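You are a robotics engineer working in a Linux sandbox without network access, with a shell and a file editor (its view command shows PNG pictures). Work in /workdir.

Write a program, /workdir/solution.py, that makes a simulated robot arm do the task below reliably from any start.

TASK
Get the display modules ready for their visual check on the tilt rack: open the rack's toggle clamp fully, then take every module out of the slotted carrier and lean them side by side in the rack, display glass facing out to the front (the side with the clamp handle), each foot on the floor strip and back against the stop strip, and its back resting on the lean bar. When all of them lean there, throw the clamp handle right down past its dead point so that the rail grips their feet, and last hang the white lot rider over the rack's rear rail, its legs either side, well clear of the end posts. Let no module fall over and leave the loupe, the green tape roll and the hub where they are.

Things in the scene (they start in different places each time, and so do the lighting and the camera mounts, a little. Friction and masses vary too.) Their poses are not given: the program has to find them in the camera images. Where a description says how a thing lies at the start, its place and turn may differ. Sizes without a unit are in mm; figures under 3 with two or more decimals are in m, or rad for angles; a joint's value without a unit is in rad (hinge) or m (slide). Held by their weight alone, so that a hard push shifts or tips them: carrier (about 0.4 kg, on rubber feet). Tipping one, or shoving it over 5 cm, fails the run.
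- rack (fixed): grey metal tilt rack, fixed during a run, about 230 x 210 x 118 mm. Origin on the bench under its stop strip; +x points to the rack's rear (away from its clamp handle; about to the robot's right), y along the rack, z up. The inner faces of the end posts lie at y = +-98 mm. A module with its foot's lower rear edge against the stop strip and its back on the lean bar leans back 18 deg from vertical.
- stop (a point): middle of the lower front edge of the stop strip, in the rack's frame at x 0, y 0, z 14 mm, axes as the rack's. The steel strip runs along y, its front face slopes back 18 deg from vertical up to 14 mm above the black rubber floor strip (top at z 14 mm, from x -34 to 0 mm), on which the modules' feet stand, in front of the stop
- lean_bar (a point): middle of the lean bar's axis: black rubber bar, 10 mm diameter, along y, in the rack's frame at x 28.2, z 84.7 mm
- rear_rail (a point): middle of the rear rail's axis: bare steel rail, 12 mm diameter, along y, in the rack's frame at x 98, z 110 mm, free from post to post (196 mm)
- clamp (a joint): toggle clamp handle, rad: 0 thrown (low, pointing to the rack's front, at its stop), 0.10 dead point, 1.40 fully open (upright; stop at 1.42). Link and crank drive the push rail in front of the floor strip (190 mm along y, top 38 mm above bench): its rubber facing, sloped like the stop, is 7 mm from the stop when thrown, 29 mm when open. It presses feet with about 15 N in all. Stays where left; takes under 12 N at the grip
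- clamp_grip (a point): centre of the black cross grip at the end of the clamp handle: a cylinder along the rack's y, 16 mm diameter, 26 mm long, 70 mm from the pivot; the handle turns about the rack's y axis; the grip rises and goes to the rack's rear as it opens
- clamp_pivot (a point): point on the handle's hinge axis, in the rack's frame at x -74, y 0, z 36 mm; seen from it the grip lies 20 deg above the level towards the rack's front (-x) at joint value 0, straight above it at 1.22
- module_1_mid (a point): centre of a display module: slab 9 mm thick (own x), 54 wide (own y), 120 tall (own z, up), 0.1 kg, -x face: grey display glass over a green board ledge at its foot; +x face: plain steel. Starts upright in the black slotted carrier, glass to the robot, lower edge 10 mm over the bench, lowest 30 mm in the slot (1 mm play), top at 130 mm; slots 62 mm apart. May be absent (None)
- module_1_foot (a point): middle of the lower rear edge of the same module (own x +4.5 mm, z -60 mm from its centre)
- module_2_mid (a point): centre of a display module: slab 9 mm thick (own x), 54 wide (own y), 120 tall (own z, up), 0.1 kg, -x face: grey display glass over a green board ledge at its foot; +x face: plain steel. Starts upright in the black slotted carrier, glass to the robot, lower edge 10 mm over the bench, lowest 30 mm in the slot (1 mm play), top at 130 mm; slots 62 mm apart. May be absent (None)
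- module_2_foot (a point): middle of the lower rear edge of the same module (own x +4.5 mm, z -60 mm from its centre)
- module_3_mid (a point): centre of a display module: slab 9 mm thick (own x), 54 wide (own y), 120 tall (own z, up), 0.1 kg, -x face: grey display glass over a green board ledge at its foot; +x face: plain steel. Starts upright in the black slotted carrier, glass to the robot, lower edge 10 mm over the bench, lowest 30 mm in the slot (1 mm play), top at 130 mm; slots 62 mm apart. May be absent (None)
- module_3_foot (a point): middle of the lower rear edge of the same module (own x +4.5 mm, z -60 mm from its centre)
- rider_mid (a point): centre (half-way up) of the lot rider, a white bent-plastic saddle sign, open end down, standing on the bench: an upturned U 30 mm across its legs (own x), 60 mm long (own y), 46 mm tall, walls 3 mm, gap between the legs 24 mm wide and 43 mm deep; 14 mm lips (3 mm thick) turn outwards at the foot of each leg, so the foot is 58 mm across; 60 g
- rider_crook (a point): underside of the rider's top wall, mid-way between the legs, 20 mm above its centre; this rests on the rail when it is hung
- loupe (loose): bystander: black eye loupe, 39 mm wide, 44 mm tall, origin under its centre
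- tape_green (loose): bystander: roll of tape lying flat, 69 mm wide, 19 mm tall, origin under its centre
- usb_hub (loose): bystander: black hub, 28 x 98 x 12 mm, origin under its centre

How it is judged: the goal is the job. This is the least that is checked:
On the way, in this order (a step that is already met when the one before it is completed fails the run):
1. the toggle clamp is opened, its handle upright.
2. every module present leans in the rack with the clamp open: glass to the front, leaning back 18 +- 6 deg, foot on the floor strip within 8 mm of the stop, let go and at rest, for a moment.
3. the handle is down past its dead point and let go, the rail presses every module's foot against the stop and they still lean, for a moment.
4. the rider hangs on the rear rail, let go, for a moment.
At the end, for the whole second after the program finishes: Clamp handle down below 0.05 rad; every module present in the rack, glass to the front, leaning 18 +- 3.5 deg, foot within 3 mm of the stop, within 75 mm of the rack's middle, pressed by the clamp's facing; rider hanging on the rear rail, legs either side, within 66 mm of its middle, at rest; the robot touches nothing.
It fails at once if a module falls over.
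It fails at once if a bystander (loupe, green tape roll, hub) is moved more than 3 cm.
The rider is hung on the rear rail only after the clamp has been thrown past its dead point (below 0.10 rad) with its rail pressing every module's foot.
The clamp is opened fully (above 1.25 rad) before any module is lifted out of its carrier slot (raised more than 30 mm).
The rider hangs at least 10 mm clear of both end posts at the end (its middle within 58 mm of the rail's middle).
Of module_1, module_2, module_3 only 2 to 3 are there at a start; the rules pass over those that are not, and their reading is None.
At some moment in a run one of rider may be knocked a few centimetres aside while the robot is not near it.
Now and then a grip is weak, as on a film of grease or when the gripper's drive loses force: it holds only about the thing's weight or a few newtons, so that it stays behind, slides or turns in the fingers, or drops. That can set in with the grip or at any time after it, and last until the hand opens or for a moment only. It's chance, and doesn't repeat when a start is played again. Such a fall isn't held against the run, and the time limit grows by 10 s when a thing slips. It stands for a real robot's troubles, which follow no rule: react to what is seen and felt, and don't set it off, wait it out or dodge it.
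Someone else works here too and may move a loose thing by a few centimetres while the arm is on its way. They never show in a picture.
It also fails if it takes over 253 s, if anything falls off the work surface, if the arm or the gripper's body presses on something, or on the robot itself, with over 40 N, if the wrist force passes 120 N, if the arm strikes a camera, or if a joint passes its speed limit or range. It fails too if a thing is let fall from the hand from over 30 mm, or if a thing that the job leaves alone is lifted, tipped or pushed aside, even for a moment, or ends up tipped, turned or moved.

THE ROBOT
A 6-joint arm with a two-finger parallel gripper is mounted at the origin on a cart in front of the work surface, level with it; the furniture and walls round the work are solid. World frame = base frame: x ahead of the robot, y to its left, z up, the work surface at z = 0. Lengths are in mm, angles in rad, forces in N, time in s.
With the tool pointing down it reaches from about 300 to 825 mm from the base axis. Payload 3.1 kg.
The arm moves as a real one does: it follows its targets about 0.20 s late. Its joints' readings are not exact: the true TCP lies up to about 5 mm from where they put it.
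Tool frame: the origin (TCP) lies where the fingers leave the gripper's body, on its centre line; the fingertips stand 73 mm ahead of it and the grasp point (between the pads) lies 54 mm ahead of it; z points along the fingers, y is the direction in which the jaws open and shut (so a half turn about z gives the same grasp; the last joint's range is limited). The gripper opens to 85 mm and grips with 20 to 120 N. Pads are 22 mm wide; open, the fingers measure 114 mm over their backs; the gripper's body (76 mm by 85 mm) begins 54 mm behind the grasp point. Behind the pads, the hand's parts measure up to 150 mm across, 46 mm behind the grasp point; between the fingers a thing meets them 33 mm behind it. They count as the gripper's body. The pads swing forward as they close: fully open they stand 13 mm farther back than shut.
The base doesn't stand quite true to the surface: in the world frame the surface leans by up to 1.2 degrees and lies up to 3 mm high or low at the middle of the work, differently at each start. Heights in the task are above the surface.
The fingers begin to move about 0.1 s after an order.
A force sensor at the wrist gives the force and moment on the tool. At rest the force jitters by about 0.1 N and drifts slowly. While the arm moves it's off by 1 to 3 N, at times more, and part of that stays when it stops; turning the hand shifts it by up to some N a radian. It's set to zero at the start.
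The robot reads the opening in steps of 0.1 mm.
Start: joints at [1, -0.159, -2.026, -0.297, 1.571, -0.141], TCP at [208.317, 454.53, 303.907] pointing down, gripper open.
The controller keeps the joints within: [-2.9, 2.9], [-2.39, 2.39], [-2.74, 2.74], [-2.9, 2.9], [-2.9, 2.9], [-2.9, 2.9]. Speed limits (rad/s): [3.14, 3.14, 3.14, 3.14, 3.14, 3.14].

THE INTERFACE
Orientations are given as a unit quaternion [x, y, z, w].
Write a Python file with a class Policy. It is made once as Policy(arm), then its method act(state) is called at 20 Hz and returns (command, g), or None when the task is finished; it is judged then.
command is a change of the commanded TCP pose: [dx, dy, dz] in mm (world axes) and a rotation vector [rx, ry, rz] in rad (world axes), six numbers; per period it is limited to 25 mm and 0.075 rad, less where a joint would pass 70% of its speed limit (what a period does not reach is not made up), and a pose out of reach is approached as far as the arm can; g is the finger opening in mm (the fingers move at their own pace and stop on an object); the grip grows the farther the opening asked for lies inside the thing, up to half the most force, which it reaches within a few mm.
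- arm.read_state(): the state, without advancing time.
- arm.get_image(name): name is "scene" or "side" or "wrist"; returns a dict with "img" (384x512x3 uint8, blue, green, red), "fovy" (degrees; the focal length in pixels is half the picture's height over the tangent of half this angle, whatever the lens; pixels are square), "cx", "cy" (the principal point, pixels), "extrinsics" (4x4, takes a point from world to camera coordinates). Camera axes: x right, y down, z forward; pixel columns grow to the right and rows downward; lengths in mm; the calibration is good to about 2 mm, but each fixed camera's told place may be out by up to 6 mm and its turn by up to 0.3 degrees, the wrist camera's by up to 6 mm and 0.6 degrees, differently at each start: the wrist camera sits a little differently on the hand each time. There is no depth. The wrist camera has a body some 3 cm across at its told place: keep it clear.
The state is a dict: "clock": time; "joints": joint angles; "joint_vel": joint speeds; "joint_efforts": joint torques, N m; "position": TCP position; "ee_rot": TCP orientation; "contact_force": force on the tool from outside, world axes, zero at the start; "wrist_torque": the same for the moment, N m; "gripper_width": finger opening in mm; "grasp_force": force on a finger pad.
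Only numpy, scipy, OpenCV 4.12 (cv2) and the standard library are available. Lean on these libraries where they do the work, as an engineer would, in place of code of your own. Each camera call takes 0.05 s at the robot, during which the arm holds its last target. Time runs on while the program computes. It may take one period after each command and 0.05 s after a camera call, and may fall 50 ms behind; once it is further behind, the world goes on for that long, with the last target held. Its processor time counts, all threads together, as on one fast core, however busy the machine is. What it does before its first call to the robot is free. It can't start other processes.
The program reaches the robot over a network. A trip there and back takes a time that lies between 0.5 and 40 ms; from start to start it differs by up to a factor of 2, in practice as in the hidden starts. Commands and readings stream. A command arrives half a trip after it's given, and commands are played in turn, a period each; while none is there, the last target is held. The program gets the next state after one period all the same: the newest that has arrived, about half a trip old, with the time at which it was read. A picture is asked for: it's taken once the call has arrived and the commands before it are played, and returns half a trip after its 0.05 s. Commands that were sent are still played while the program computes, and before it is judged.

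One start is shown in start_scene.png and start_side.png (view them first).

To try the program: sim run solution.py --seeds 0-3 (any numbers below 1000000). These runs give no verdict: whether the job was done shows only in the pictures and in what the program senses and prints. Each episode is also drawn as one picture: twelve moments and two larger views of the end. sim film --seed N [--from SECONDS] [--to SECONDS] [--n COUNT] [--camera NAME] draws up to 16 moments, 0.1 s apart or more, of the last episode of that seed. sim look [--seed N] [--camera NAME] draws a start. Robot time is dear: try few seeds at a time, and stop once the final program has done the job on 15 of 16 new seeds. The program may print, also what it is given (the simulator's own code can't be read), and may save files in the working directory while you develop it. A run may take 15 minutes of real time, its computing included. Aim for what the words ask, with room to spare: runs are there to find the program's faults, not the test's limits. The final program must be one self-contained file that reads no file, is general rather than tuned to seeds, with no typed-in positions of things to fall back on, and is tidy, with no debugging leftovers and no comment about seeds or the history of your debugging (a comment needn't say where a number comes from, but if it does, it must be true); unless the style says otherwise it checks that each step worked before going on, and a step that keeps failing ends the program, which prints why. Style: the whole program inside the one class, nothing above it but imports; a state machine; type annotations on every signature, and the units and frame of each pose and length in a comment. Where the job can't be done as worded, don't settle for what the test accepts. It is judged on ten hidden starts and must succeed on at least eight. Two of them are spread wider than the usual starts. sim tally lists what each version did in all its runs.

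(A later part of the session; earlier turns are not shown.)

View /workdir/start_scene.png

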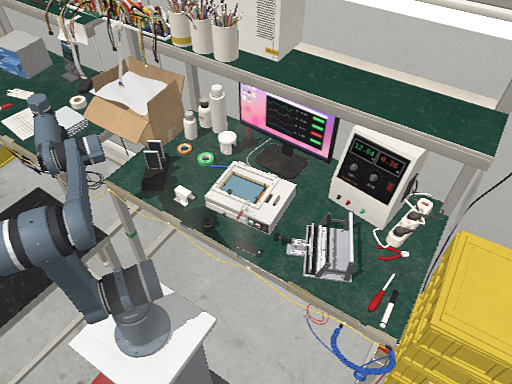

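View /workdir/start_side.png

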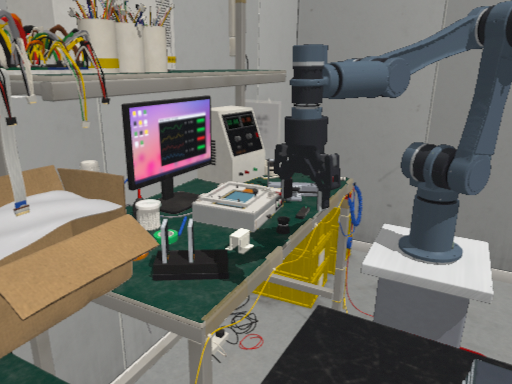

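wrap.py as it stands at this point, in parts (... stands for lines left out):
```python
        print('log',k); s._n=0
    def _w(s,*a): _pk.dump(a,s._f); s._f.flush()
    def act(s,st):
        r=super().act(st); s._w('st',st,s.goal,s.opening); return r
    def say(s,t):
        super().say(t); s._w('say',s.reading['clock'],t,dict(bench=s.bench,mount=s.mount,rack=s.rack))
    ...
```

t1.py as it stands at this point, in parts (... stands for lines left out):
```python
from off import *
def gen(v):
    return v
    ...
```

```bash
cd /workdir; cp solution.py v1.py; cat > solution.py <<'E'
from __future__ import annotations

from collections import deque
from dataclasses import dataclass, field
from itertools import combinations
from typing import Any, Callable, Generator, Optional, Sequence

import cv2
import numpy as np
from scipy.ndimage import maximum_filter
from scipy.optimize import least_squares
from scipy.spatial.transform import Rotation


class Policy:
    """Opens the rack's clamp, leans the display modules in the rack, clamps them and hangs the rider.

    A state machine: each state is a generator that yields once per control period and returns the
    name of the next state. Things are found by fitting their edges to wrist camera pictures.

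    Units: mm, rad, s, N; image positions in px. A pose is a 4x4 matrix. Frames:
      world   the robot's base frame, as its readings give it.
      bench   the world frame, tilted and raised so that the work surface is z = 0. Every pose and
              length is in this frame unless its comment names another.
      tool    at the TCP: z along the fingers, y along the jaws, the camera on the +x side.
      rack    as the task defines it.
      own     a module's or the rider's own axes, with the origin in the middle of its top face.
      seat    the rack's axes, at the place on the stop where a module's foot belongs.
    """

    Steps = Generator[None, None, Any]

    PERIOD = 0.05                            # s
    OPEN = 85.0                              # mm, full finger opening
    TIP = 73.0                               # mm, tool z of the shut fingertips
    FIRM = 40.0                              # N on a pad; a full grip gives about 60

    BENCH_AREA = ((380, -600), (780, 560))   # mm, bench: corners (x, y) of the area searched
    SHELF_X = 715.0                          # mm, bench x: the arm stays short of this, clear of the shelf
    CLEAR_Z = 240.0                          # mm, bench z of the TCP: the empty hand clears everything
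    MODULE_CARRY_Z = 315.0                   # mm, bench z of the TCP: a held module clears everything
    RIDER_CARRY_Z = 245.0                    # mm, bench z of the TCP: the held rider clears everything
    # TCP x, y, z (mm, bench) and hand yaw (rad) of pictures that between them cover the bench.
    SWEEP = ((500, 330, 370, 1.57), (530, 330, 360, 0.0), (530, 170, 370, 0.0),
             (520, -170, 370, 0.0), (520, -290, 370, -1.2))

    LEAN = np.radians(18.0)                  # rad from upright, about the rack's y
    FLOOR_Z = 14.0                           # mm, rack z of the floor strip
    RAIL = np.array([98.0, 0.0, 110.0])      # mm, rack: middle of the rear rail
    PIVOT = np.array([-74.0, 0.0, 36.0])     # mm, rack: on the handle's hinge
    HANDLE_STOP = 1.42                       # rad, handle fully open

    MODULE_TOP_Z = 130.0                     # mm, bench z of a module's top in the carrier
    MODULE_TOP = (-4.5, 0.0, 120.0)          # mm, own axes: from a module's foot to its top
    MODULE_DEPTH = 30.0                      # mm, how far the fingertips reach down a module
    SLOT_PITCH = 62.0                        # mm between the carrier's slots
    RIDER_TOP_Z = 46.0                       # mm, bench z of the standing rider's top
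    RIDER_DEPTH = 22.0                       # mm, how far the fingertips reach down the rider
    CELL = 2.0                               # mm, cell of the clutter map round the rider
    MAP = 50                                 # cells from that map's middle to its border

    class Abort(Exception):
        """The job cannot go on; the message says why."""

    class Mishap(Exception):
        """A grip failed or the hand met something; the step may be tried again."""

    @dataclass
    class View:
        """One picture from the wrist camera."""

        image: np.ndarray                    # blue, green, red
        lens: np.ndarray                     # 3x3 camera matrix, px
        told: np.ndarray                     # told camera pose, world, mm
        clear: np.ndarray                    # 1 where the hand does not hide the scene
        cache: dict = field(default_factory=dict)

    def __init__(self, arm: Any) -> None:
        self.arm = arm
        self.reading: dict = {}
        self.forces: deque = deque(maxlen=6)         # N, world: the latest wrist forces
        self.goal = np.eye(4)                        # mm, world: where the TCP is wanted
        self.sent = np.eye(4)                        # mm, world: where the commands so far put it
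        self.opening = self.OPEN                     # mm, finger opening asked for
        self.bench = np.eye(4)                       # mm, world: the bench frame
        self.mount = np.eye(4)                       # mm, told camera frame: the true camera
        self.rack = np.eye(4)                        # mm, bench
        self.rider = np.eye(4)                       # mm, bench: the rider's own frame
        self.waiting: list[np.ndarray] = []          # mm, bench: own frames of the modules still to lean
        self.seats: list[np.ndarray] = []            # mm, bench: one seat frame for each module
        self.placed = 0                              # modules that lean in their seats
        self.handle = 0.0                            # rad, the handle's angle as last seen
        self.felt_stop = False                       # the last swing ended against the handle's stop
        self.hold = np.eye(4)                        # mm, own frame of the held thing: the TCP
        self.held_width = 0.0                        # mm, width of the held thing, 0 if none
        self.taken_at: Optional[np.ndarray] = None   # mm, bench: TCP at the grip, while just above it
        self.tries: dict[str, int] = {}
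        self.machine = self.run()

    def act(self, state: dict) -> Optional[tuple[np.ndarray, float]]:
        """One period: the change of the TCP target (mm, rad; world) and the finger opening (mm)."""
        self.reading = state
        self.forces.append(np.array(state["contact_force"], float))
        try:
            next(self.machine)
        except StopIteration:
            return None
        shift = self.goal[:3, 3] - self.sent[:3, 3]
        turn = Rotation.from_matrix(self.goal[:3, :3] @ self.sent[:3, :3].T).as_rotvec()
        self.sent = self.goal.copy()
        return np.r_[shift, turn], float(self.opening)

    # ------------------------------------------------------------------ state machine

    def run(self) -> Steps:
        # state: (its step, the state to go to if a mishap leaves the hand empty)
        states: dict[str, tuple[Callable[[], Policy.Steps], str]] = {
            "survey": (self.survey, "survey"),
            "open clamp": (self.open_clamp, "check open"),
            "check open": (self.check_open, "check open"),
            "find modules": (self.find_modules, "find modules"),
            "pick module": (self.pick_module, "find modules"),
            "lean module": (self.lean_module, "check module"),
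            "check module": (self.check_module, "check module"),
            "retake module": (self.retake_module, "check module"),
            "throw clamp": (self.throw_clamp, "check thrown"),
            "check thrown": (self.check_thrown, "check thrown"),
            "check row": (self.check_row, "check row"),
            "find rider": (self.find_rider, "find rider"),
            "pick rider": (self.pick_rider, "find rider"),
            "hang rider": (self.hang_rider, "check rider"),
            "check rider": (self.check_rider, "check rider"),
        }
        self.goal = self.sent = self.measured_world()
        name = "survey"
        try:
            while name != "done":
                self.say(name)
                step, recovery = states[name]
                try:
                    name = yield from step()
                except self.Mishap as why:
                    yield from self.back_off()
                    self.setback(name, str(why))
                    name = name if self.held_width else recovery
            self.say("done")
        except (self.Abort, self.Mishap) as why:
            self.say(f"giving up in state '{name}': {why}")

    def say(self, text: str) -> None:
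        print(f"[{self.reading['clock']:6.1f} s] {text}")

    def setback(self, step: str, why: str, limit: int = 5) -> None:
        """Counts a failed try at a step; too many end the program."""
        self.tries[step] = self.tries.get(step, 0) + 1
        if self.tries[step] >= limit:
            raise self.Abort(f"{why} ({limit} failed tries)")
        self.say(f"{why}; trying again")

    def survey(self) -> Steps:
        """Calibrates the camera and the bench plane; finds the rack, the modules and the rider."""
        wide: list[Policy.View] = []
        for x, y, z, yaw in self.SWEEP:
            yield from self.move(self.pose((x, y, z), yaw, roll=np.pi))
            wide.append((yield from self.snap()))
            # The arm starts off its target, so the stops are averaged to learn where commands put it.
            self.sent = self.blend(self.sent, self.measured_world(), 1 / len(wide))
        self.calibrate(wide)
        self.rack = self.detect_rack(wide)
        # Tilted pictures fix the camera's place along the fingers, which upright ones cannot.
        middle, close = self.rack @ self.pose((-5, 0, 40)), []
        for yaw, roll, pitch in ((0.0, 0.0, -0.3), (1.57, 0.35, 0.0), (1.57, -0.3, 0.0), (2.5, 0.0, 0.0)):
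            close.append((yield from self.look(middle, 320, yaw, roll, pitch)))
        self.calibrate(wide + close)
        self.rack, support = self.fit(self.rack_edges(), self.rack, close, (5, 5, 3, 0, 0, 0.05), (10, 5, 3))
        self.waiting = self.detect_modules(wide, False)
        if support < 0.5 or not self.waiting:
            self.setback("survey", "the rack or the modules were not found", 2)
            return "survey"
        self.handle = self.handle_angle(close)
        self.rider = self.detect_rider(wide)[0]
        return "open clamp"

    def open_clamp(self) -> Steps:
        yield from self.swing_handle(self.HANDLE_STOP)
        return "check open"

    def check_open(self) -> Steps:
        yield from self.see_handle((0.25, -0.15))
        if self.handle < (1.32 if self.felt_stop else 1.36):
            self.setback("check open", f"the handle only got up to {self.handle:.2f} rad")
            return "open clamp"
        return "find modules"

    def find_modules(self) -> Steps:
        """Looks at the carrier from the glass side; the first look settles how many seats there are."""
        middle = self.blend(self.waiting[0], self.waiting[-1], 0.5)
        view = yield from self.look(middle, 270 + 30 * self.tries.get("find modules", 0), np.pi / 2, -0.35)
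        found = self.detect_modules([view], True)
        expected = len(self.seats) - self.placed if self.seats else 2
        if len(found) < expected:
            self.setback("find modules", f"{len(found)} modules stand in the carrier, not {expected}", 3)
            return "find modules"
        if not self.seats:
            places = (61.5, 0.0, -61.5) if len(found) == 3 else (33.0, -33.0)    # mm, rack y
            self.seats = [self.rack @ self.pose((0, y, self.FLOOR_Z)) for y in places]
        self.waiting = found[:len(self.seats) - self.placed]
        return "pick module"

    def pick_module(self) -> Steps:
        """Takes the module nearest the robot across its thickness and lifts it out of its slot."""
        before = self.waiting[0]
        view = yield from self.look(before, 200, np.pi / 2)
        top, support = self.fit(self.module_edges(), before, [view], (5, 5, 0, 0, 0, 0.1), (10, 5, 3))
        if support < 0.7 or np.linalg.norm((top - before)[:3, 3]) > 7:
            self.setback("see module", "the module is not where it was")
            return "find modules"
        self.waiting = [self.pose((top - before)[:3, 3]) @ other for other in self.waiting]
        yield from self.lift_module(top)
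        return "lean module"

    def lean_module(self) -> Steps:
        """Lowers the foot just in front of the stop until the floor is felt, and lets go."""
        def hand(ahead: float, up: float, lean: float) -> np.ndarray:
            # The TCP for a foot `up` mm over the floor and `ahead` mm in front of the stop's slope.
            foot = self.pose((up * np.tan(self.LEAN) - ahead, 0, up), pitch=lean)
            return self.seats[self.placed] @ foot @ self.pose(self.MODULE_TOP) @ self.hold

        lean = self.LEAN - 0.02              # rad: a little steep, so that the foot lands first
        feel_from = 30.0 if "lean module" in self.tries else 11.0    # mm over the floor
        yield from self.move(hand(44, 135, 0.0))
        yield from self.measure_hold(self.held_module_edges())
        yield from self.move(hand(8, 45, lean), speed=130, guard=8)
        yield from self.measure_hold(self.held_module_edges())
        start = hand(0.3 + 0.14 * feel_from, feel_from, lean)
        yield from self.move(start, speed=50, guard=6)
        slid = max(0.0, self.hold[2, 3] - self.TIP + self.MODULE_DEPTH)    # mm down the fingers
        yield from self.set_down((hand(0.3, 0, lean) - start)[:3, 3], feel_from + 5 + slid)
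        yield from self.let_go(28.0, 45.0)
        return "check module"

    def check_module(self) -> Steps:
        seat = self.seats[self.placed]
        views = yield from self.front_views(seat @ self.pose((25, 0, 90)), 240)
        top = self.detect_leaning(seat, views)
        if top is None:
            if self.tries.get("check module"):
                raise self.Abort("a module was lost on its way and is neither in its slot nor in its seat")
            self.setback("check module", "no module leans in the seat")
            return "find modules"
        offset = self.seat_offset(seat, top)
        if np.any(np.abs(offset) > (3.0, 4.5, 7.5)):
            self.setback("reseat", f"the module's top is {offset.round(1)} mm off its place", 3)
            self.waiting[0] = top
            return "retake module"
        self.waiting.pop(0)
        self.placed += 1
        self.tries.clear()
        return "pick module" if self.waiting else "throw clamp"

    def retake_module(self) -> Steps:
        yield from self.lift_module(self.waiting[0])
        return "lean module"

    def throw_clamp(self) -> Steps:
        yield from self.swing_handle(0.0)
        return "check thrown"

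    def check_thrown(self) -> Steps:
        yield from self.see_handle((-0.55, 0.0))
        if self.handle > (0.055 if self.felt_stop else 0.035):
            self.setback("check thrown", f"the handle only got down to {self.handle:.2f} rad")
            return "throw clamp"
        return "check row"

    def check_row(self) -> Steps:
        """Checks that the clamp has left every module leaning in its seat."""
        distance = 330 - 20 * self.tries.get("check row", 0)
        views = yield from self.front_views(self.rack @ self.pose((25, 0, 100)), distance)
        for seat in self.seats:
            top = self.detect_leaning(seat, views)
            if top is None or np.any(np.abs(self.seat_offset(seat, top)) > (4.5, 10.0, 10.0)):
                self.setback("check row", "a clamped module does not lean in its seat", 3)
                return "check row"
        return "find rider"

    def find_rider(self) -> Steps:
        """Sweeps the bench for the rider if it is not near where it was last seen."""
        view = yield from self.look(self.pose(self.rider[:3, 3]), 300, 0.6)
        rider, support = self.detect_rider([view])
        if support < 0.55:
            views = [view]
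            for x, y, z, yaw in self.SWEEP[::-1]:
                yield from self.move(self.pose((x, y, z), yaw, roll=np.pi))
                views.append((yield from self.snap()))
            rider, support = self.detect_rider(views)
        if support < 0.5:
            raise self.Abort("the rider is not seen standing on the bench")
        self.rider = self.reachable(rider)
        return "pick rider"

    def pick_rider(self) -> Steps:
        """Takes the rider across its legs, first sliding it clear of whatever crowds it."""
        views = []
        for roll in (0.2, -0.2, 0.0):
            views.append((yield from self.look(self.rider, 250, np.pi / 2, roll)))
        freedom = (5, 5, 0, 0, 0, 0.1)
        self.rider, support = self.fit(self.rider_edges(), self.rider, views, freedom, (8, 4, 3))
        last, last_support = self.fit(self.rider_edges(), self.rider, views[-1:], freedom, (5, 3))
        if min(support, last_support) < 0.45 or np.linalg.norm((last - self.rider)[:3, 3]) > 3:
            self.setback("see rider", "the rider has moved")
            return "find rider"
        clutter, tall = self.clutter_map(views, False), self.clutter_map(views, True)
        way_out = self.way_out(clutter)
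        # mm^2 of tall things where the fingers would go: beside the legs, and at the two ends.
        at_legs, at_ends = (self.area_in(tall, *half)[self.MAP, self.MAP] for half in ((44, 14), (14, 50)))
        if at_legs > max(24.0, at_ends) and self.tries.get("drag rider", 0) < 2:
            self.setback("drag rider", "no room for a finger: sliding the rider clear by its ends")
            yield from self.take(self.reachable(self.rider @ self.pose(yaw=np.pi / 2)), 17.0, 60.0, 72.0)
            yield from self.slide(way_out)
            yield from self.let_go(72.0, 60.0)
            self.rider = self.pose(way_out) @ self.rider
            return "pick rider"
        yield from self.take(self.rider, self.RIDER_DEPTH, 30.0, 41.0)
        if self.area_in(clutter, 35, 36)[self.MAP, self.MAP] > 16:
            # A lip may lie under the edge of a neighbour.
            yield from self.slide(way_out)
        yield from self.lift(self.RIDER_CARRY_Z)
        return "hang rider"

    def hang_rider(self) -> Steps:
        def hand(up: float) -> np.ndarray:
            # The TCP for a rider `up` mm above hanging; hung, its top is 9 mm over the rail's axis.
            return self.rack @ self.pose(self.RAIL + (0, 0, 9 + up)) @ self.hold

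        feel_from = 25.0 if "hang rider" in self.tries else 10.0    # mm above hanging
        yield from self.move(hand(80))
        edges = self.rider_edges()
        yield from self.measure_hold(edges[edges[:, 1] > np.where(edges[:, 2] == 0, -15, 10)])
        yield from self.move(hand(feel_from), speed=65, guard=6)
        slid = max(0.0, self.hold[2, 3] - self.TIP + self.RIDER_DEPTH)    # mm down the fingers
        yield from self.set_down(np.array([0.0, 0.0, -1.0]), feel_from + 5 + slid)
        yield from self.let_go(46.0, 45.0)
        return "check rider"

    def check_rider(self) -> Steps:
        hung = self.rack @ self.pose(self.RAIL + (0, 0, 9))
        views = yield from self.front_views(hung, 240 + 30 * self.tries.get("check rider", 0))
        fits = [self.fit(self.rider_edges(), hung @ self.pose((0, y, 0)), views, (4, 8, 4, 0.02, 0.15, 0.05),
                         (8, 4, 3)) for y in (0, -15, 15)]
        seen, support = max(fits, key=lambda fit: fit[1])
        offset = (np.linalg.inv(hung) @ seen)[:3, 3]    # mm, rack axes
        if support > 0.42 and np.all(np.abs(offset) < (10, 45, 8)):
            return "done"
        self.setback("check rider", "the rider is not seen hanging on the rail", 6)
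        return "check rider" if self.tries["check rider"] % 2 else "find rider"

    # ------------------------------------------------------------------ handling

    def grip_centre(self, angle: float) -> np.ndarray:
        """The handle's grip (mm, rack) at a handle angle; x points to the hinge, z the way it opens."""
        return self.pose(self.PIVOT, pitch=angle + np.radians(20)) @ self.pose((-70, 0, 0))

    def swing_handle(self, end: float) -> Steps:
        """Holds the grip lightly by its ends and swings it to the stop at angle `end` (rad)."""
        def hand(angle: float, back: float = 0.0) -> np.ndarray:
            # The hand turns with the handle, so that the grip hardly rolls between the pads.
            pitch = 0.76 * np.clip(angle, 0.0, 1.45) - 0.52
            grip = self.pose(self.grip_centre(angle)[:3, 3], pitch=pitch, roll=np.pi)
            return self.rack @ grip @ self.pose((0, 0, -57 - back))

        start, sense = self.handle, 1.0 if end > 0 else -1.0
        self.opening, self.felt_stop = 48.0, False
        yield from self.move(hand(start, 75))
        yield from self.move(hand(start), speed=70, guard=8)
        yield from self.wait(0.3)
        free = self.force()
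        yield from self.grip(26.0)
        while self.reading["grasp_force"] < 22 and self.opening > 23.0:
            self.opening -= 0.05
            yield
        sweep = start + (end - start) * self.ramp(1.0 + 2.2 * abs(end - start))
        give = np.zeros(3)                   # mm, grip axes: how far the hand has yielded off its arc
        for count, angle in enumerate(np.r_[sweep, end + sense * np.arange(0, 0.32, 0.009)]):
            axes = (self.rack @ self.grip_centre(angle))[:3, :3]
            push = (self.force(2) - free) @ axes    # N, grip axes
            give[:2] = np.clip(give[:2] + 0.006 * (push - np.clip(push, -3, 3))[:2], -6, 6)
            self.aim(self.pose(axes @ give) @ hand(angle))
            yield
            self.felt_stop = count > len(sweep) and -sense * push[2] > 16
            if self.felt_stop or self.reading["grasp_force"] < 1 or np.linalg.norm(push) > 50:
                break
        # Unload the arm and ease the fingers off, or the wrist would spring back.
        yield from self.move(self.measured(), speed=30)
        for opening in np.linspace(self.opening, 27.5, 12):
            self.opening = opening
            yield
        yield from self.let_go(48.0, 70.0)

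    def see_handle(self, pitches: Sequence[float]) -> Steps:
        """Measures the handle's angle from pictures tilted by `pitches` (rad) about the rack's y."""
        views = []
        for pitch in pitches:
            views.append((yield from self.look(self.rack @ self.pose((-100, 0, 70)), 260, 0.0, pitch=pitch)))
        self.handle = self.handle_angle(views)

    def reachable(self, top: np.ndarray) -> np.ndarray:
        """`top` (bench), or the same turned half round, whichever suits the last joint's range."""
        return self.pose(top[:3, 3], (self.yaw_of(top) + 2.6) % np.pi - 2.6)

    def take(self, top: np.ndarray, depth: float, width: float, opening: float) -> Steps:
        """Grips a thing `width` mm thick along the x of `top` (bench), `depth` mm below its top."""
        self.hold = self.pose((0, 0, self.TIP - depth), np.pi / 2, roll=np.pi)
        self.opening = opening
        yield from self.move(top @ self.hold @ self.pose((0, 0, -depth - 35)), speed=110)
        yield from self.wait(0.2)
        yield from self.move(top @ self.hold, speed=45, guard=5)
        yield from self.wait(0.3)
        yield from self.grip(0.0)
        if abs(self.reading["gripper_width"] - width) > 4 or self.reading["grasp_force"] < self.FIRM:
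            self.opening = opening
            raise self.Mishap("the fingers got no firm grip")
        self.held_width, self.taken_at = width, self.target()

    def slide(self, shift: np.ndarray) -> Steps:
        """Slides the gripped rider over the bench by `shift` (mm, bench axes)."""
        yield from self.move(self.pose(shift + (0, 0, 1.5)) @ self.target(), speed=30, guard=12)
        yield from self.wait(0.3)
        self.taken_at = self.target()

    def lift_module(self, top: np.ndarray) -> Steps:
        yield from self.take(top, self.MODULE_DEPTH, 9.0, 32.0)
        yield from self.lift(self.MODULE_CARRY_Z)

    def lift(self, height: float) -> Steps:
        """Draws the gripped thing out along the fingers, then raises the TCP to `height` (mm, bench z)."""
        start, rest = self.target(), self.force()
        # The joints break loose one by one, so a slow start keeps the hand on its line.
        for rise in np.cumsum(np.r_[np.linspace(0.2, 0.9, 18), np.linspace(1.0, 3.0, 12), np.linspace(2.5, 0.5, 5)]):
            if self.reading["grasp_force"] < self.FIRM and rise < 25:
                raise self.Mishap("the grip went weak")
            if (rest - self.force(2))[2] > 12:
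                raise self.Mishap("the thing is caught")
            self.aim(start @ self.pose((0, 0, -rise)))
            yield
        self.taken_at = None
        tcp = self.target()
        if tcp[0, 3] > self.SHELF_X - 50:
            tcp[2, 3] = max(tcp[2, 3], 190.0)
            yield from self.move(tcp, speed=200)
            tcp[0, 3] = self.SHELF_X - 50
        tcp[2, 3] = height
        yield from self.move(tcp, speed=200)

    def measure_hold(self, edges: np.ndarray) -> Steps:
        """Sees whether the held thing (`edges`: mm, own) has slid or turned, and allows for it."""
        view = yield from self.snap()
        self.check_held()
        view.clear[3:-3, 3:-3] = 1
        pads = self.pose((self.hold @ (0, 0, 60, 1))[:3])    # mm, own: the point it would turn about
        expected = self.measured() @ np.linalg.inv(self.hold) @ pads
        edges = edges - np.r_[pads[:3, 3], np.zeros(5)]

        def tried(slide: float, turn: float, reaches: Sequence[int]) -> tuple[np.ndarray, float]:
            guess = expected @ self.pose(roll=turn) @ self.pose((0, 0, -slide))
            return self.fit(edges, guess, [view], (2, 0.15, 5, 0.08, 0, 0), reaches)

        seen, support = tried(0, 0, (4, 3))
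        other, better = max((tried(slide, turn, (6, 3)) for slide in (0, 8, 16)
                             for turn in (-0.24, -0.12, -0.05, 0, 0.05, 0.12, 0.24)), key=lambda fit: fit[1])
        if better > support + 0.2:
            seen, support = other, better
        change = np.linalg.inv(expected) @ seen
        if support > 0.55 and (abs(change[2, 3]) > 5 or abs(change[2, 1]) > 0.025):
            self.say("the thing has shifted in the fingers; allowing for it")
            change[0, 3] = 0.0
            self.hold = pads @ np.linalg.inv(pads @ change) @ self.hold

    def check_held(self) -> None:
        if self.reading["gripper_width"] < self.held_width - 5:
            raise self.Mishap("the thing slipped out of the fingers")

    def set_down(self, way: np.ndarray, reach: float) -> Steps:
        """Creeps along `way` (bench axes) until the held thing is borne, at most `reach` mm."""
        yield from self.wait(0.4)
        start, rest, way = self.target(), self.force(), way / np.linalg.norm(way)
        for travel in np.r_[np.arange(0, reach, 0.35), np.full(6, reach)]:
            if (self.force(2) - rest)[2] > 2.0:
                self.aim(self.pose(way * ((self.measured() - start)[:3, 3] @ way)) @ start)
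                return
            self.aim(self.pose(way * travel) @ start)
            yield
        self.say("no support was felt; the next check shows whether the thing is in place")

    def grip(self, opening: float) -> Steps:
        """Asks for a finger opening (mm) and waits until the fingers stand still."""
        self.opening, self.held_width, self.taken_at = opening, 0.0, None
        yield from self.wait(0.3)
        for _ in range(30):
            before = self.reading["gripper_width"]
            yield from self.wait(0.1)
            if abs(self.reading["gripper_width"] - before) < 0.25:
                break

    def let_go(self, opening: float, back: float) -> Steps:
        """Opens the fingers to `opening` mm and draws the hand `back` mm along them."""
        yield from self.grip(opening)
        yield from self.move(self.target() @ self.pose((0, 0, -back)), speed=130)

    def back_off(self) -> Steps:
        """After a mishap: puts a thing just taken back, keeps one being carried, else frees the hand."""
        opening = max(self.opening, self.held_width + 12)
        yield from self.wait(0.2)
        holding = self.held_width > 0 and self.reading["gripper_width"] > self.held_width - 5
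        if holding and self.taken_at is None:
            yield from self.move(self.pose((0, 0, 40)) @ self.target(), speed=80)
            return
        if holding:
            self.held_width = 0.0
            yield from self.move(self.blend(self.measured(), self.taken_at, 0.7), speed=25, guard=60)
        yield from self.let_go(opening, 55.0)

    # ------------------------------------------------------------------ motion

    @staticmethod
    def pose(at: Sequence[float] = (0, 0, 0), yaw: float = 0.0, pitch: float = 0.0, roll: float = 0.0) -> np.ndarray:
        """The pose at `at` (mm), turned by yaw about z, then pitch about y, then roll about x (rad)."""
        matrix = np.eye(4)
        matrix[:3, :3] = Rotation.from_euler("ZYX", (yaw, pitch, roll)).as_matrix()
        matrix[:3, 3] = at
        return matrix

    @staticmethod
    def yaw_of(pose: np.ndarray) -> float:
        return float(np.arctan2(pose[1, 0], pose[0, 0]))

    def blend(self, first: np.ndarray, second: np.ndarray, share: float) -> np.ndarray:
        """The pose that lies `share` of the way from `first` to `second`, in their common frame."""
        step = np.linalg.inv(first) @ second
        part = self.pose(share * step[:3, 3])
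        part[:3, :3] = Rotation.from_rotvec(share * Rotation.from_matrix(step[:3, :3]).as_rotvec()).as_matrix()
        return first @ part

    def measured_world(self) -> np.ndarray:
        """The TCP as read (mm, world)."""
        tcp = self.pose(self.reading["position"])
        tcp[:3, :3] = Rotation.from_quat(self.reading["ee_rot"]).as_matrix()
        return tcp

    def measured(self) -> np.ndarray:
        """The TCP as read (mm, bench)."""
        return np.linalg.inv(self.bench) @ self.measured_world()

    def target(self) -> np.ndarray:
        """The TCP as wanted (mm, bench)."""
        return np.linalg.inv(self.bench) @ self.goal

    def aim(self, tcp: np.ndarray) -> None:
        """Sets the TCP wanted (mm, bench)."""
        self.goal = self.bench @ tcp

    def force(self, samples: int = 6) -> np.ndarray:
        """The mean of the latest wrist forces (N, bench axes)."""
        return self.bench[:3, :3].T @ np.mean(list(self.forces)[-samples:], axis=0)

    def wait(self, seconds: float) -> Steps:
        for _ in range(round(seconds / self.PERIOD)):
            yield

    def ramp(self, seconds: float) -> np.ndarray:
        """Shares from 0 to 1, one per period, with a soft start and end."""
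        count = int(np.ceil(seconds / self.PERIOD))
        return 0.5 - 0.5 * np.cos(np.pi * np.arange(1, count + 1) / count)

    def move(self, tcp: np.ndarray, speed: float = 380.0, guard: float = 30.0) -> Steps:
        """Moves straight to `tcp` (mm, bench) at up to `speed` mm/s; a resistance of `guard` N stops it."""
        def numbers(pose: np.ndarray) -> np.ndarray:
            # Blending the yaw as a number keeps the last joint from going the long way round.
            return np.r_[pose[:3, 3], Rotation.from_matrix(pose[:3, :3] * (1, -1, -1)).as_euler("ZYX")]

        start = numbers(self.target())
        step = numbers(tcp) - start
        length = np.linalg.norm(step[:3])
        seconds = max(np.pi / 2 * length / speed, np.pi / 2 * np.linalg.norm(step[3:]) / 1.3,
                      np.sqrt(length / 200), 0.2)
        rest = self.force()
        for share in self.ramp(seconds):
            self.check_held()
            if length > 1 and (rest - self.force(2)) @ step[:3] > guard * length:
                self.aim(self.pose(-5 * step[:3] / length) @ self.measured())
                raise self.Mishap("the hand met something on its way")
            now = start + share * step
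            self.aim(self.pose(now[:3], now[3], now[4], now[5] + np.pi))
            yield

    def look(self, spot: np.ndarray, distance: float, yaw: float, roll: float = 0.0, pitch: float = 0.0) -> Steps:
        """A view of `spot` (mm, bench) from `distance` mm; the hand's angles (rad) are in spot's axes."""
        tcp = spot @ self.pose(yaw=yaw, pitch=pitch, roll=np.pi + roll)
        # The camera sits at (71, -20, -70) mm, tool; the spot comes into the picture above the fingers.
        tcp = tcp @ self.pose((0.1 * distance - 71, 20, 70 - distance))
        # Camera, wrist and hand, each taken as a ball of 45 mm radius (mm, tool), stay short of the shelf.
        front = max((tcp @ (*centre, 1))[0] for centre in ((50, -20, -70), (0, 0, -215), (0, 0, 0)))
        tcp[0, 3] -= max(0.0, front + 45 - self.SHELF_X)
        here = self.target()
        if np.linalg.norm((tcp - here)[:2, 3]) > 250:
            tcp[2, 3] = max(tcp[2, 3], self.CLEAR_Z)
            if here[2, 3] < self.CLEAR_Z:
                here[2, 3] = self.CLEAR_Z
                yield from self.move(here)
        self.opening = self.OPEN
        yield from self.move(tcp)
        return (yield from self.snap())

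    def front_views(self, spot: np.ndarray, distance: float) -> Steps:
        """Two views of `spot` (mm, bench; rack axes): down the modules' slope, and from their glass side."""
        views = []
        for roll in (0.25, -0.15):
            views.append((yield from self.look(spot, distance, np.pi / 2, roll)))
        return views

    def snap(self) -> Steps:
        """Lets the arm come to rest and returns a wrist view."""
        yield from self.wait(0.45)
        shot = self.arm.get_image("wrist")
        focal = shot["img"].shape[0] / 2 / np.tan(np.radians(shot["fovy"]) / 2)
        lens = np.array([[focal, 0, shot["cx"]], [0, focal, shot["cy"]], [0, 0, 1]])
        clear = np.zeros(shot["img"].shape[:2], np.uint8)
        clear[3:232, 3:-3] = 1               # px: above the fingertips
        if self.reading["gripper_width"] > 80:
            clear[232:315, 240:375] = 1      # px: between the open fingers
        return self.View(shot["img"], lens, np.linalg.inv(shot["extrinsics"]), clear)

    # ------------------------------------------------------------------ camera

    @staticmethod
    def mat_features(view: View) -> tuple[np.ndarray, np.ndarray]:
        """SIFT features on the bench's green mat: their rays (camera frame) and descriptors."""
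        if "features" not in view.cache:
            green, red = view.image[..., 1], view.image[..., 2]
            mat = ((green > 1.3 * red) & (green < 150)).astype(np.uint8)
            sift = cv2.SIFT_create(1400, contrastThreshold=0.008, enable_precise_upscale=True)
            keys, codes = sift.detectAndCompute(cv2.createCLAHE(4, (8, 8)).apply(green),
                                                cv2.erode(mat, np.ones((7, 7), np.uint8)))
            pixels = np.array([(*key.pt, 1.0) for key in keys]).reshape(-1, 3)
            view.cache["features"] = pixels @ np.linalg.inv(view.lens).T, codes
        return view.cache["features"]

    def calibrate(self, views: list[View]) -> None:
        """Finds the camera mount and bench plane with which all views agree on the marks on the mat."""
        # Likely size of the unknowns: the mount's shift (mm) and turn (rad), the bench's height and tilt.
        spread = np.array([3.5, 3.5, 3.5, 0.006, 0.006, 0.006, 20.0, 0.05, 0.05])
        told = np.array([view.told for view in views])

        def unpack(scaled: np.ndarray) -> tuple[np.ndarray, np.ndarray]:
            value = scaled * spread
            return self.pose(value[:3], *value[3:6]), self.pose((0, 0, value[6]), 0.0, *value[7:])

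        def gaps(scaled: np.ndarray) -> np.ndarray:
            # mm, bench x and y: between the places where two views put the same mark.
            mount, bench = unpack(scaled)
            cameras = np.linalg.inv(bench) @ told @ mount
            ways = np.einsum("mkij,mkj->mki", cameras[owners, :3, :3], rays)
            eyes = cameras[owners, :3, 3]
            spots = eyes[..., :2] - ways[..., :2] * eyes[..., 2:] / ways[..., 2:]
            return spots[:, 0] - spots[:, 1]

        owners, rays = [], []
        for i, j in combinations(range(len(views)), 2):
            (rays_i, codes_i), (rays_j, codes_j) = self.mat_features(views[i]), self.mat_features(views[j])
            if min(len(rays_i), len(rays_j)) < 2:
                continue
            good = [best for best, second in cv2.BFMatcher().knnMatch(codes_i, codes_j, k=2)
                    if best.distance < 0.75 * second.distance]
            for match in sorted(good, key=lambda match: match.distance)[:80]:
                owners.append((i, j))
                rays.append((rays_i[match.queryIdx], rays_j[match.trainIdx]))
        owners, rays = np.array(owners, int).reshape(-1, 2), np.array(rays).reshape(-1, 2, 3)
        scaled = np.zeros(9)
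        for gate, noise in ((30.0, 2.0), (2.0, 0.5)):    # mm
            keep = np.linalg.norm(gaps(scaled), axis=1) < gate
            owners, rays = owners[keep], rays[keep]
            if len(rays) < 40:
                raise self.Abort("too little of the bench mat is seen to calibrate the camera")
            scaled = least_squares(lambda x: np.r_[np.arcsinh(gaps(x).ravel() / noise), 3 * x], scaled).x
        self.mount, self.bench = unpack(scaled)

    def camera(self, view: View) -> np.ndarray:
        """The true camera pose of a view (mm, bench)."""
        return np.linalg.inv(self.bench) @ view.told @ self.mount

    def project(self, view: View, points: np.ndarray) -> np.ndarray:
        """Image positions (px) of points (mm, bench)."""
        camera = self.camera(view)
        seen = (points - camera[:3, 3]) @ camera[:3, :3] @ view.lens.T
        return seen[..., :2] / np.maximum(seen[..., 2:], 1.0)

    @staticmethod
    def sample(image: np.ndarray, pixels: np.ndarray) -> np.ndarray:
        return cv2.remap(image, pixels.astype(np.float32), None, cv2.INTER_LINEAR)

    @staticmethod
    def shade(view: View, channel: str) -> np.ndarray:
        """A grey image: "white" sets pale things off from coloured ones, "green" black ones from the mat."""
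        if channel not in view.cache:
            grey = view.image.min(axis=2) if channel == "white" else view.image[..., 1]
            view.cache[channel] = cv2.GaussianBlur(grey.astype(np.float32), (0, 0), 0.6)
        return view.cache[channel]

    # ------------------------------------------------------------------ edge models
    # A model has a row for each sample: point (mm), direction, rod radius (mm), "either" flag.
    # Seen from outside, the brighter side lies to the left of the direction, unless "either" is set.

    @staticmethod
    def edge(start: Sequence[float], end: Sequence[float], radius: float = 0.0, step: float = 4.0,
             either: bool = False) -> np.ndarray:
        way = np.subtract(end, start, dtype=float)
        count = max(3, round(np.linalg.norm(way) / step))
        points = start + np.outer((np.arange(count) + 0.5) / count, way)
        return np.c_[points, np.tile((*way / np.linalg.norm(way), radius, either), (count, 1))]

    def outline(self, corners: Sequence[Sequence[float]], z: float, step: float) -> np.ndarray:
        """A level chain of edges through `corners` (x, y; mm), anticlockwise round a bright face."""
        return np.vstack([self.edge((*a, z), (*b, z), step=step) for a, b in zip(corners, corners[1:])])

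    def rod(self, start: Sequence[float], end: Sequence[float], radius: float, step: float) -> np.ndarray:
        """Both outlines of a rod round an axis (mm); a negative radius means a dark rod."""
        return np.vstack([self.edge(start, end, radius, step), self.edge(end, start, radius, step)])

    def rack_edges(self, step: float = 5.0) -> np.ndarray:
        """mm, rack: the front of the base plate (measured in pictures), the rear rail, the lean bar."""
        plate = ((-4, 104), (-40, 104), (-40, 28), (-102, 28), (-102, -28), (-40, -28), (-40, -104), (-4, -104))
        return np.vstack([self.outline(plate, 8.0, step),
                          self.rod(self.RAIL - (0, 96, 0), self.RAIL + (0, 96, 0), 6.0, 2 * step),
                          self.rod((28.2, -96, 84.7), (28.2, 96, 84.7), -5.0, 2 * step)])

    def module_edges(self) -> np.ndarray:
        """mm, own: a module's top face."""
        ends = [self.edge((-3.5 * s, -27 * s, 0), (3.5 * s, -27 * s, 0), step=1.2) for s in (1, -1)]
        sides = [self.edge((4.5 * s, -26 * s, 0), (4.5 * s, 26 * s, 0)) for s in (1, -1)]
        return np.vstack(ends + sides)

    def glass_edges(self, length: float = 92.0) -> np.ndarray:
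        """mm, own: the dark glass in its pale frame, down to `length` mm below the top."""
        corners = ((24.5, -length), (24.5, -4), (-24.5, -4), (-24.5, -length))
        return np.vstack([self.edge((-4.5, *a), (-4.5, *b)) for a, b in zip(corners, corners[1:])])

    def held_module_edges(self) -> np.ndarray:
        """mm, own: what the camera sees of a module in the hand."""
        return np.vstack([self.edge((4.5, -10, 0), (4.5, 26, 0), step=3.0),
                          self.edge((-4.5, 26, 0), (-4.5, 12, 0), step=3.0),
                          self.edge((-4.5, 27, -100), (-4.5, 27, -3), step=6.0),
                          self.edge((3, 27, -120), (-3, 27, -120), step=0.8, either=True),
                          self.edge((3, 27, 0), (-3, 27, 0), step=0.6, either=True)])

    def rider_edges(self) -> np.ndarray:
        """mm, own: the rider's top face and its two lips."""
        top = self.outline(((-15, -30), (15, -30), (15, 30), (-15, 30), (-15, -30)), 0.0, 4.0)
        lip = np.array(((17, -30), (29, -30), (29, 30), (17, 30)))
        return np.vstack([top, self.outline(lip, -43.0, 4.0), self.outline(-lip, -43.0, 4.0)])

    # ------------------------------------------------------------------ fitting

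    def slopes(self, view: View, edges: np.ndarray, pose: np.ndarray, reach: int,
               channel: str = "white") -> tuple[np.ndarray, np.ndarray, np.ndarray, np.ndarray]:
        """For each visible sample of a model at `pose` (bench): its point (mm, bench), its image
        position and normal, and the rise in brightness at half-pixel steps up to `reach` px each way."""
        camera = self.camera(view)
        points = edges[:, :3] @ pose[:3, :3].T + pose[:3, 3]
        across = np.cross(edges[:, 3:6] @ pose[:3, :3].T, points - camera[:3, 3])
        across /= np.linalg.norm(across, axis=1, keepdims=True)
        points = points - edges[:, 6:7] * across
        normals = across @ camera[:3, :2]
        normals /= np.linalg.norm(normals, axis=1, keepdims=True)
        pixels = self.project(view, points)
        offsets = np.arange(-2 * reach - 2, 2 * reach + 3) / 2
        profile = self.sample(self.shade(view, channel), pixels[:, None] + offsets[:, None] * normals[:, None])
        rise = (profile[:, 4:] - profile[:, :-4]) / (profile.mean(axis=1, keepdims=True) + 20)
        rise = np.where(edges[:, 7:] > 0, np.abs(rise), rise)
        visible = self.sample(view.clear, pixels[:, None])[:, 0] > 0
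        return points[visible], pixels[visible], normals[visible], rise[visible]

    def fit(self, edges: np.ndarray | list[np.ndarray], pose: np.ndarray, views: list[View],
            freedom: Sequence[float], reaches: Sequence[int]) -> tuple[np.ndarray, float]:
        """Refines `pose` (mm, bench) until a model, or one for each view, lies on the pictures' edges.

        `freedom` is the likely error along (mm) and about (rad) the model's x, y and z; 0 holds one
        fixed. `reaches` (px) are the search ranges of the passes. Returns the pose and its support:
        the share of the visible samples that lie on an edge.
        """
        models = edges if isinstance(edges, list) else [edges] * len(views)
        free = np.flatnonzero(freedom)

        def moved(scaled: np.ndarray) -> np.ndarray:
            change = np.zeros(6)
            change[free] = scaled * np.array(freedom)[free]
            return pose @ self.pose(change[:3], *change[:2:-1])

        def misses(scaled: np.ndarray) -> np.ndarray:
            shift = moved(scaled) @ back
            return np.concatenate([
                ((self.project(view, points @ shift[:3, :3].T + shift[:3, 3]) - marks) * normals).sum(axis=1)
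                for view, points, marks, normals in found])

        scaled, total = np.zeros(len(free)), 0
        for reach in reaches:
            back, found, total = np.linalg.inv(moved(scaled)), [], 0
            steps = np.arange(-2 * reach, 2 * reach + 1) / 2
            for view, model in zip(views, models):
                points, pixels, normals, rise = self.slopes(view, model, moved(scaled), reach)
                best = np.argmax((rise * (1 - 0.5 * (steps / reach) ** 2))[:, 1:-1], axis=1) + 1
                left, peak, right = (rise[np.arange(len(best)), best + k] for k in (-1, 0, 1))
                between = np.clip(0.25 * (right - left) / np.maximum(2 * peak - left - right, 1e-3), -0.5, 0.5)
                marks, strong = pixels + (steps[best] + between)[:, None] * normals, peak > 0.15
                found.append((view, points[strong], marks[strong], normals[strong]))
                total += len(points)
            scaled = least_squares(lambda x: np.r_[misses(x), x], scaled, loss="cauchy", f_scale=reach / 4).x
        return moved(scaled), float(np.sum(np.abs(misses(scaled)) < 1.2) / max(total, len(models[0])))

    def search(self, edges: np.ndarray, height: float, views: list[View], yaws: np.ndarray,
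               count: int) -> list[np.ndarray]:
        """The `count` likeliest upright poses (mm, bench) of a model whose origin is at z = `height`."""
        cell = 2.5                           # mm
        lefts = np.c_[-edges[:, 4], edges[:, 3]]
        flat = edges[:, :2] - edges[:, 6:7] * lefts
        pad = int(np.linalg.norm(flat, axis=1).max() / cell) + 2
        xs, ys = (np.arange(low - pad * cell, high + pad * cell, cell) for low, high in zip(*self.BENCH_AREA))
        grid = np.stack(np.meshgrid(xs, ys, [height], indexing="ij"), axis=-1)[:, :, 0]
        # For each height in the model, the brightness slopes of all views, laid on a level plane there.
        layers = {}
        for z in np.unique(edges[:, 2]):
            total, seen = np.zeros((2, len(xs), len(ys)), np.float32), np.zeros((len(xs), len(ys)), np.float32)
            for view in views:
                pixels = self.project(view, grid + (0, 0, z))
                light = cv2.GaussianBlur(self.sample(self.shade(view, "white"), pixels), (0, 0), 0.8)
                slope, clear = np.array(np.gradient(np.log(light + 30))), self.sample(view.clear, pixels)
                total += clear * slope / (np.linalg.norm(slope, axis=0) + 0.12)
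                seen += clear
            layers[z] = total / np.maximum(seen, min(1.5, len(views)))
        rows, columns = len(xs) - 2 * pad, len(ys) - 2 * pad
        scores = np.zeros((len(yaws), rows, columns), np.float32)
        for score, yaw in zip(scores, yaws):
            turn = self.pose(yaw=yaw)[:2, :2]
            cells = np.rint(flat @ turn.T / cell).astype(int) + pad
            for (i, j), left, z in zip(cells, (lefts @ turn.T).astype(np.float32), edges[:, 2]):
                score += left[0] * layers[z][0, i:i + rows, j:j + columns]
                score += left[1] * layers[z][1, i:i + rows, j:j + columns]
        best = scores.max(axis=0)
        peaks = np.argwhere(best == maximum_filter(best, int(40 / cell)))
        peaks = peaks[np.argsort(-best[tuple(peaks.T)])[:count]]
        return [self.pose((xs[i + pad], ys[j + pad], height), yaws[scores[:, i, j].argmax()]) for i, j in peaks]

    # ------------------------------------------------------------------ finding things

    def detect_rack(self, views: list[View]) -> np.ndarray:
        """The rack's frame (mm, bench); its rear lies about to the robot's right."""
        guesses = self.search(self.rack_edges(10.0), 0.0, views, np.radians(np.arange(-140, -35, 2.5)), 3)
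        fits = [self.fit(self.rack_edges(), guess, views, (5, 5, 0, 0, 0, 0.05), (6, 3)) for guess in guesses]
        return max(fits, key=lambda fit: fit[1])[0]

    def detect_modules(self, views: list[View], glass_in_view: bool) -> list[np.ndarray]:
        """Own frames (mm, bench) of the best row of upright modules, the one nearest the robot first."""
        def in_line(first: np.ndarray, second: np.ndarray) -> bool:
            step = np.linalg.inv(first) @ second
            off_slot = min(abs(abs(step[0, 3]) - slots * self.SLOT_PITCH) for slots in (1, 2))
            return bool(off_slot < 8 and abs(step[1, 3]) < 12 and abs(self.yaw_of(step)) < 0.15)

        edges, fits = self.module_edges(), []
        for guess in self.search(edges, self.MODULE_TOP_Z, views, np.radians(np.arange(-65, 66, 5)), 10):
            top, support = self.fit(edges, guess, views, (4, 4, 0, 0, 0, 0.1), (4, 3))
            if glass_in_view:
                support = (support + self.fit(self.glass_edges(55.0), top, views, (0.3, 0.3, 0, 0, 0, 0), (2,))[1]) / 2
            if support > (0.68 if glass_in_view else 0.6):
                fits.append((top, support))
        rows = [row for size in (1, 2, 3) for row in combinations(fits, size)
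                if all(in_line(a[0], b[0]) for a, b in combinations(row, 2))]
        row = max(rows, key=lambda row: sum(fit[1] for fit in row), default=())
        return sorted((fit[0] for fit in row), key=lambda top: top[0, 3])

    def leaning_top(self, seat: np.ndarray) -> np.ndarray:
        """The own frame (mm, bench) of a module that leans as it should in `seat`."""
        return seat @ self.pose(pitch=self.LEAN) @ self.pose(self.MODULE_TOP)

    def seat_offset(self, seat: np.ndarray, top: np.ndarray) -> np.ndarray:
        """How far (mm, own axes) a module's top is off its place; 3 mm in x is 5 mm at the foot."""
        return (np.linalg.inv(self.leaning_top(seat)) @ top)[:3, 3]

    def detect_leaning(self, seat: np.ndarray, views: list[View]) -> Optional[np.ndarray]:
        """The own frame (mm, bench) of a module that leans glass out near `seat`, in the front views."""
        models = [self.module_edges(), self.glass_edges()]
        fits = [self.fit(models, self.leaning_top(seat) @ self.pose(shift), views, (3, 5, 3, 0.003, 0, 0.05), (6, 3, 3))
                for shift in ((0, 0, 0), (0, -9, 0), (0, 9, 0), (6, 0, -4), (-3, 0, 12))]
        # The first guess, the proper place, stands unless another is clearly better.
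        top, support = max(fits, key=lambda fit: fit[1] + 0.05 * (fit is fits[0]))
        return top if support > 0.58 else None

    def handle_angle(self, views: list[View]) -> float:
        """The handle angle (rad) at which the black grip's outline best matches the pictures."""
        edges = np.vstack([self.rod((0, -12, 0), (0, 12, 0), -8.0, 2.0),
                           *(self.edge((4 * s, -13 * s, 0), (-4 * s, -13 * s, 0), step=2.0) for s in (1, -1))])

        def score(angle: float) -> float:
            pose = self.rack @ self.grip_centre(angle)
            return sum(np.tanh(3 * self.slopes(view, edges, pose, 1, "green")[3][:, 2]).sum() for view in views)

        return float(max(np.arange(-0.04, self.HANDLE_STOP + 0.05, 0.01), key=score))

    def detect_rider(self, views: list[View]) -> tuple[np.ndarray, float]:
        """The standing rider's own frame (mm, bench) and its support; the rack's bright parts are passed over."""
        edges, fits = self.rider_edges(), [(self.rider, 0.0)]
        for guess in self.search(edges, self.RIDER_TOP_Z, views, np.radians(np.arange(0, 180, 6)), 8):
            if np.any(np.abs((np.linalg.inv(self.rack) @ guess)[:2, 3]) > 130):
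                fits.append(self.fit(edges, guess, views, (4, 4, 0, 0, 0, 0.1), (5, 3, 3)))
        return max(fits, key=lambda fit: fit[1])

    def clutter_map(self, views: list[View], tall_only: bool) -> np.ndarray:
        """1 where something other than the rider covers the bench; cells along its own x and y.

        The flat things near it (tape rolls, pen) are coloured; `tall_only` leaves coloured things out.
        """
        steps = self.CELL * np.arange(-self.MAP, self.MAP + 1)
        cells = np.stack(np.meshgrid(steps, steps, [-self.RIDER_TOP_Z], [1.0], indexing="ij"), axis=-1)[:, :, 0, 0]
        # mm, own: the rider's corners, with 2 mm to spare.
        corners = np.array([(x * s, y, z, 1) for x, z in ((17, 0), (31, -43)) for s in (1, -1) for y in (32, -32)])
        bare, covered = np.zeros((2, *cells.shape[:2]), bool)
        for view in views:
            blue, green, red = cv2.split(cv2.medianBlur(view.image, 5).astype(np.float32))
            free = (green > 1.15 * red + 3) & (green < red + 80) & (blue > 0.62 * green) & (blue < 1.1 * green)
            if tall_only:
                free |= np.abs(blue - red) + np.abs(green - red) > 70
            known = view.clear.copy()
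            hull = cv2.convexHull(np.rint(self.project(view, (corners @ self.rider.T)[:, :3])).astype(np.int32))
            cv2.fillConvexPoly(known, hull, 0)
            pixels = self.project(view, (cells @ self.rider.T)[..., :3])
            bare |= self.sample(known * free, pixels) > 0
            covered |= self.sample(known * ~free, pixels) > 0
        return cv2.morphologyEx((covered & ~bare).astype(np.float32), cv2.MORPH_OPEN, np.ones((2, 2)))

    def area_in(self, clutter: np.ndarray, half_x: float, half_y: float) -> np.ndarray:
        """For each cell, the clutter (mm^2) within `half_x` and `half_y` (mm, the rider's own axes) of it."""
        size = [2 * round(half / self.CELL) + 1 for half in (half_y, half_x)]
        return cv2.boxFilter(clutter, -1, size, normalize=False) * self.CELL ** 2

    def way_out(self, clutter: np.ndarray) -> np.ndarray:
        """A short slide (mm, bench axes) that pushes nothing and leaves the rider with room all round."""
        under, around = self.area_in(clutter, 29, 30), self.area_in(clutter, 48, 46)
        reach = np.arange(-22, 23)           # cells
        shifts = np.stack(np.meshgrid(reach, reach, indexing="ij"), axis=-1).reshape(-1, 2)
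        cost = self.CELL * np.linalg.norm(shifts, axis=1) + 0.15 * around[tuple((self.MAP + shifts).T)]
        for share in (0.33, 0.67, 1.0):
            cost += under[tuple((self.MAP + np.rint(share * shifts).astype(int)).T)]
        return self.rider[:3, :2] @ (self.CELL * shifts[cost.argmin()])
E
python3 - <<'E'
s=open('wrap.py').read()
s=s[:s.index("    _gf=0")]+'''    def detect_leaning(s,seat,views):
        s._best=0;t=super().detect_leaning(seat,views); s.dbg('leaning',None if t is None else s.seat_offset(seat,t).round(1),s._best); return t
    def fit(s,*a):
        r=super().fit(*a); s._best=max(getattr(s,'_best',0),r[1]); s._last=r
        import sys
        fn=sys._getframe(1).f_code.co_name
        if fn in('survey','pick_module','pick_rider'): s.dbg(fn,r)
        if fn=='check_rider' and not getattr(s,'_cr',0)%3: s.dbg('hung',np.linalg.inv(s.rack)@r[0],r[1])
        if fn=='check_rider': s._cr=getattr(s,'_cr',0)+1
        return r
    def handle_angle(s,v):
        a=super().handle_angle(v); s.dbg('handle',a,s.felt_stop); return a
    def detect_rider(s,v):
        a=super().detect_rider(v); s.dbg('rider',a); return a
    def slide(s,d):
        s.dbg('slide',d); yield from super().slide(d)
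    def set_down(s,w,r):
        a=s.measured(); yield from super().set_down(w,r); s.dbg('down',(s.measured()-a)[2,3],s.hold[:3,3].round(1),s.reading['grasp_force'])
'''
s=s.replace("r=super().act(st);","""f=st['grasp_force']
        if s.held_width and f<50 and getattr(s,'_pf',0)>=50: print('     WEAK %.1f'%st['clock'],round(f,1))
        s._pf=f
        r=super().act(st);""")
open('wrap.py','w').write(s)
E
cat > t4.py <<'E'
from off import *
import sys
def gen(v):
    return v
    yield
class Q(P):
    def fit(s,*a):
        r=super().fit(*a); s.rec.append(r); return r
for k in range(9,21):
    p,V,S,Y=load(k);p.__class__=Q;p.rec=[]
    out=[len(p.detect_modules(V[:5],False)),round(p.detect_rider(V[:5])[1],2)]
    for y in Y:
        nxt=[v for v in V if v.st['clock']>y[1]]
        if y[2]=='count modules':
            p.rec=[];n=len(p.detect_modules(nxt[:1],True));out+=[n,sorted([(round(a[1],2),round(b[1],2)) for a,b in zip(p.rec[::2],p.rec[1::2])],key=lambda t:-sum(t))[:4]]
        if y[2]=='pick rider': out+=['R',round(p.detect_rider(nxt[:1])[1],2)]
        if y[2]=='lean module':
            p.hold=p.pose((0,0,43),np.pi/2,roll=np.pi)
            for v in nxt[:2]:
                p.reading=v.st;p.snap=lambda:gen(v);p.rec=[];p.say=lambda t:0;list(p.measure_hold(p.held_module_edges()))
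                out.append('%.2f/%.2f'%(p.rec[0][1],max(r[1] for r in p.rec)))
                if abs(p.hold[2,3]-43)>.01: out.append(_fmt(p.hold))
    print(k,*out)
E
sed -i 's/^from off import \*/from off import *\nfrom off import _fmt/' t4.py; python3 t4.py
```

```text
9 3 0.77 0.80/0.80 0.92/0.94 0.80/0.82 0.90/0.94 0.86/0.90 0.96/1.00 R 0.82 R 0.88
10 2 0.76 0.65/0.65 0.75/0.75 0.55/0.57 0.65/0.65 <[ 0.  -3.2 38.7] [ 90.   -3.3 180. ]> R 0.74
11 3 0.74 0.59/0.75 0.76/0.76 <[-0.  -2.1 39.7] [ 90.   -2.1 180. ]> 0.84/0.94 0.80/0.82 1.00/1.00 0.80/0.80 R 0.82
12 2 0.88 0.86/0.88 0.96/0.98 0.88/0.90 0.96/0.96 R 0.73
13 3 0.76 3 [(0.95, 0.92), (1.0, 0.82), (1.0, 0.66), (0.34, 0.32)] 0.69/0.71 0.71/0.73 0.69/0.71 0.71/0.73 0.69/0.69 0.73/0.73 R 0.68
14 2 0.71 2 [(1.0, 0.97), (1.0, 0.92), (0.39, 0.63), (0.5, 0.24)] 0.92/0.92 1.00/1.00 0.92/0.92 1.00/1.00 R 0.76
15 3 0.86 3 [(1.0, 1.0), (1.0, 0.97), (1.0, 0.84), (0.34, 0.21)] 0.84/0.84 0.96/0.98 0.86/0.90 0.96/0.98 0.86/0.88 0.96/0.98 R 0.72 R 0.64 R 0.65 R 0.65
16 3 0.86 3 [(1.0, 1.0), (1.0, 0.79), (1.0, 0.76), (0.5, 0.11)] 0.65/0.69 0.67/0.80 0.69/0.76 0.76/0.78 0.75/0.78 0.78/0.78 R 0.85 R 0.8
17 2 0.85 2 [(1.0, 1.0), (1.0, 0.68), (0.47, 0.63), (0.39, 0.21)] 0.88/0.88 1.00/1.00 0.88/0.92 0.98/1.00 R 0.9 R 0.8
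18 3 0.75 3 [(1.0, 0.95), (1.0, 0.87), (1.0, 0.82), (0.55, 0.11)] 0.57/0.57 0.92/0.94 0.55/0.57 0.92/0.94 0.57/0.59 0.94/0.94 R 0.7
19 3 0.7 3 [(1.0, 0.97), (0.87, 0.92), (1.0, 0.74), (0.5, 0.39)] 0.92/0.92 1.00/1.00 0.92/0.92 1.00/1.00 0.92/0.92 1.00/1.00 R 0.73
20 2 0.84 2 [(1.0, 0.66), (0.66, 1.0), (0.55, 0.29), (0.45, 0.26)]
```

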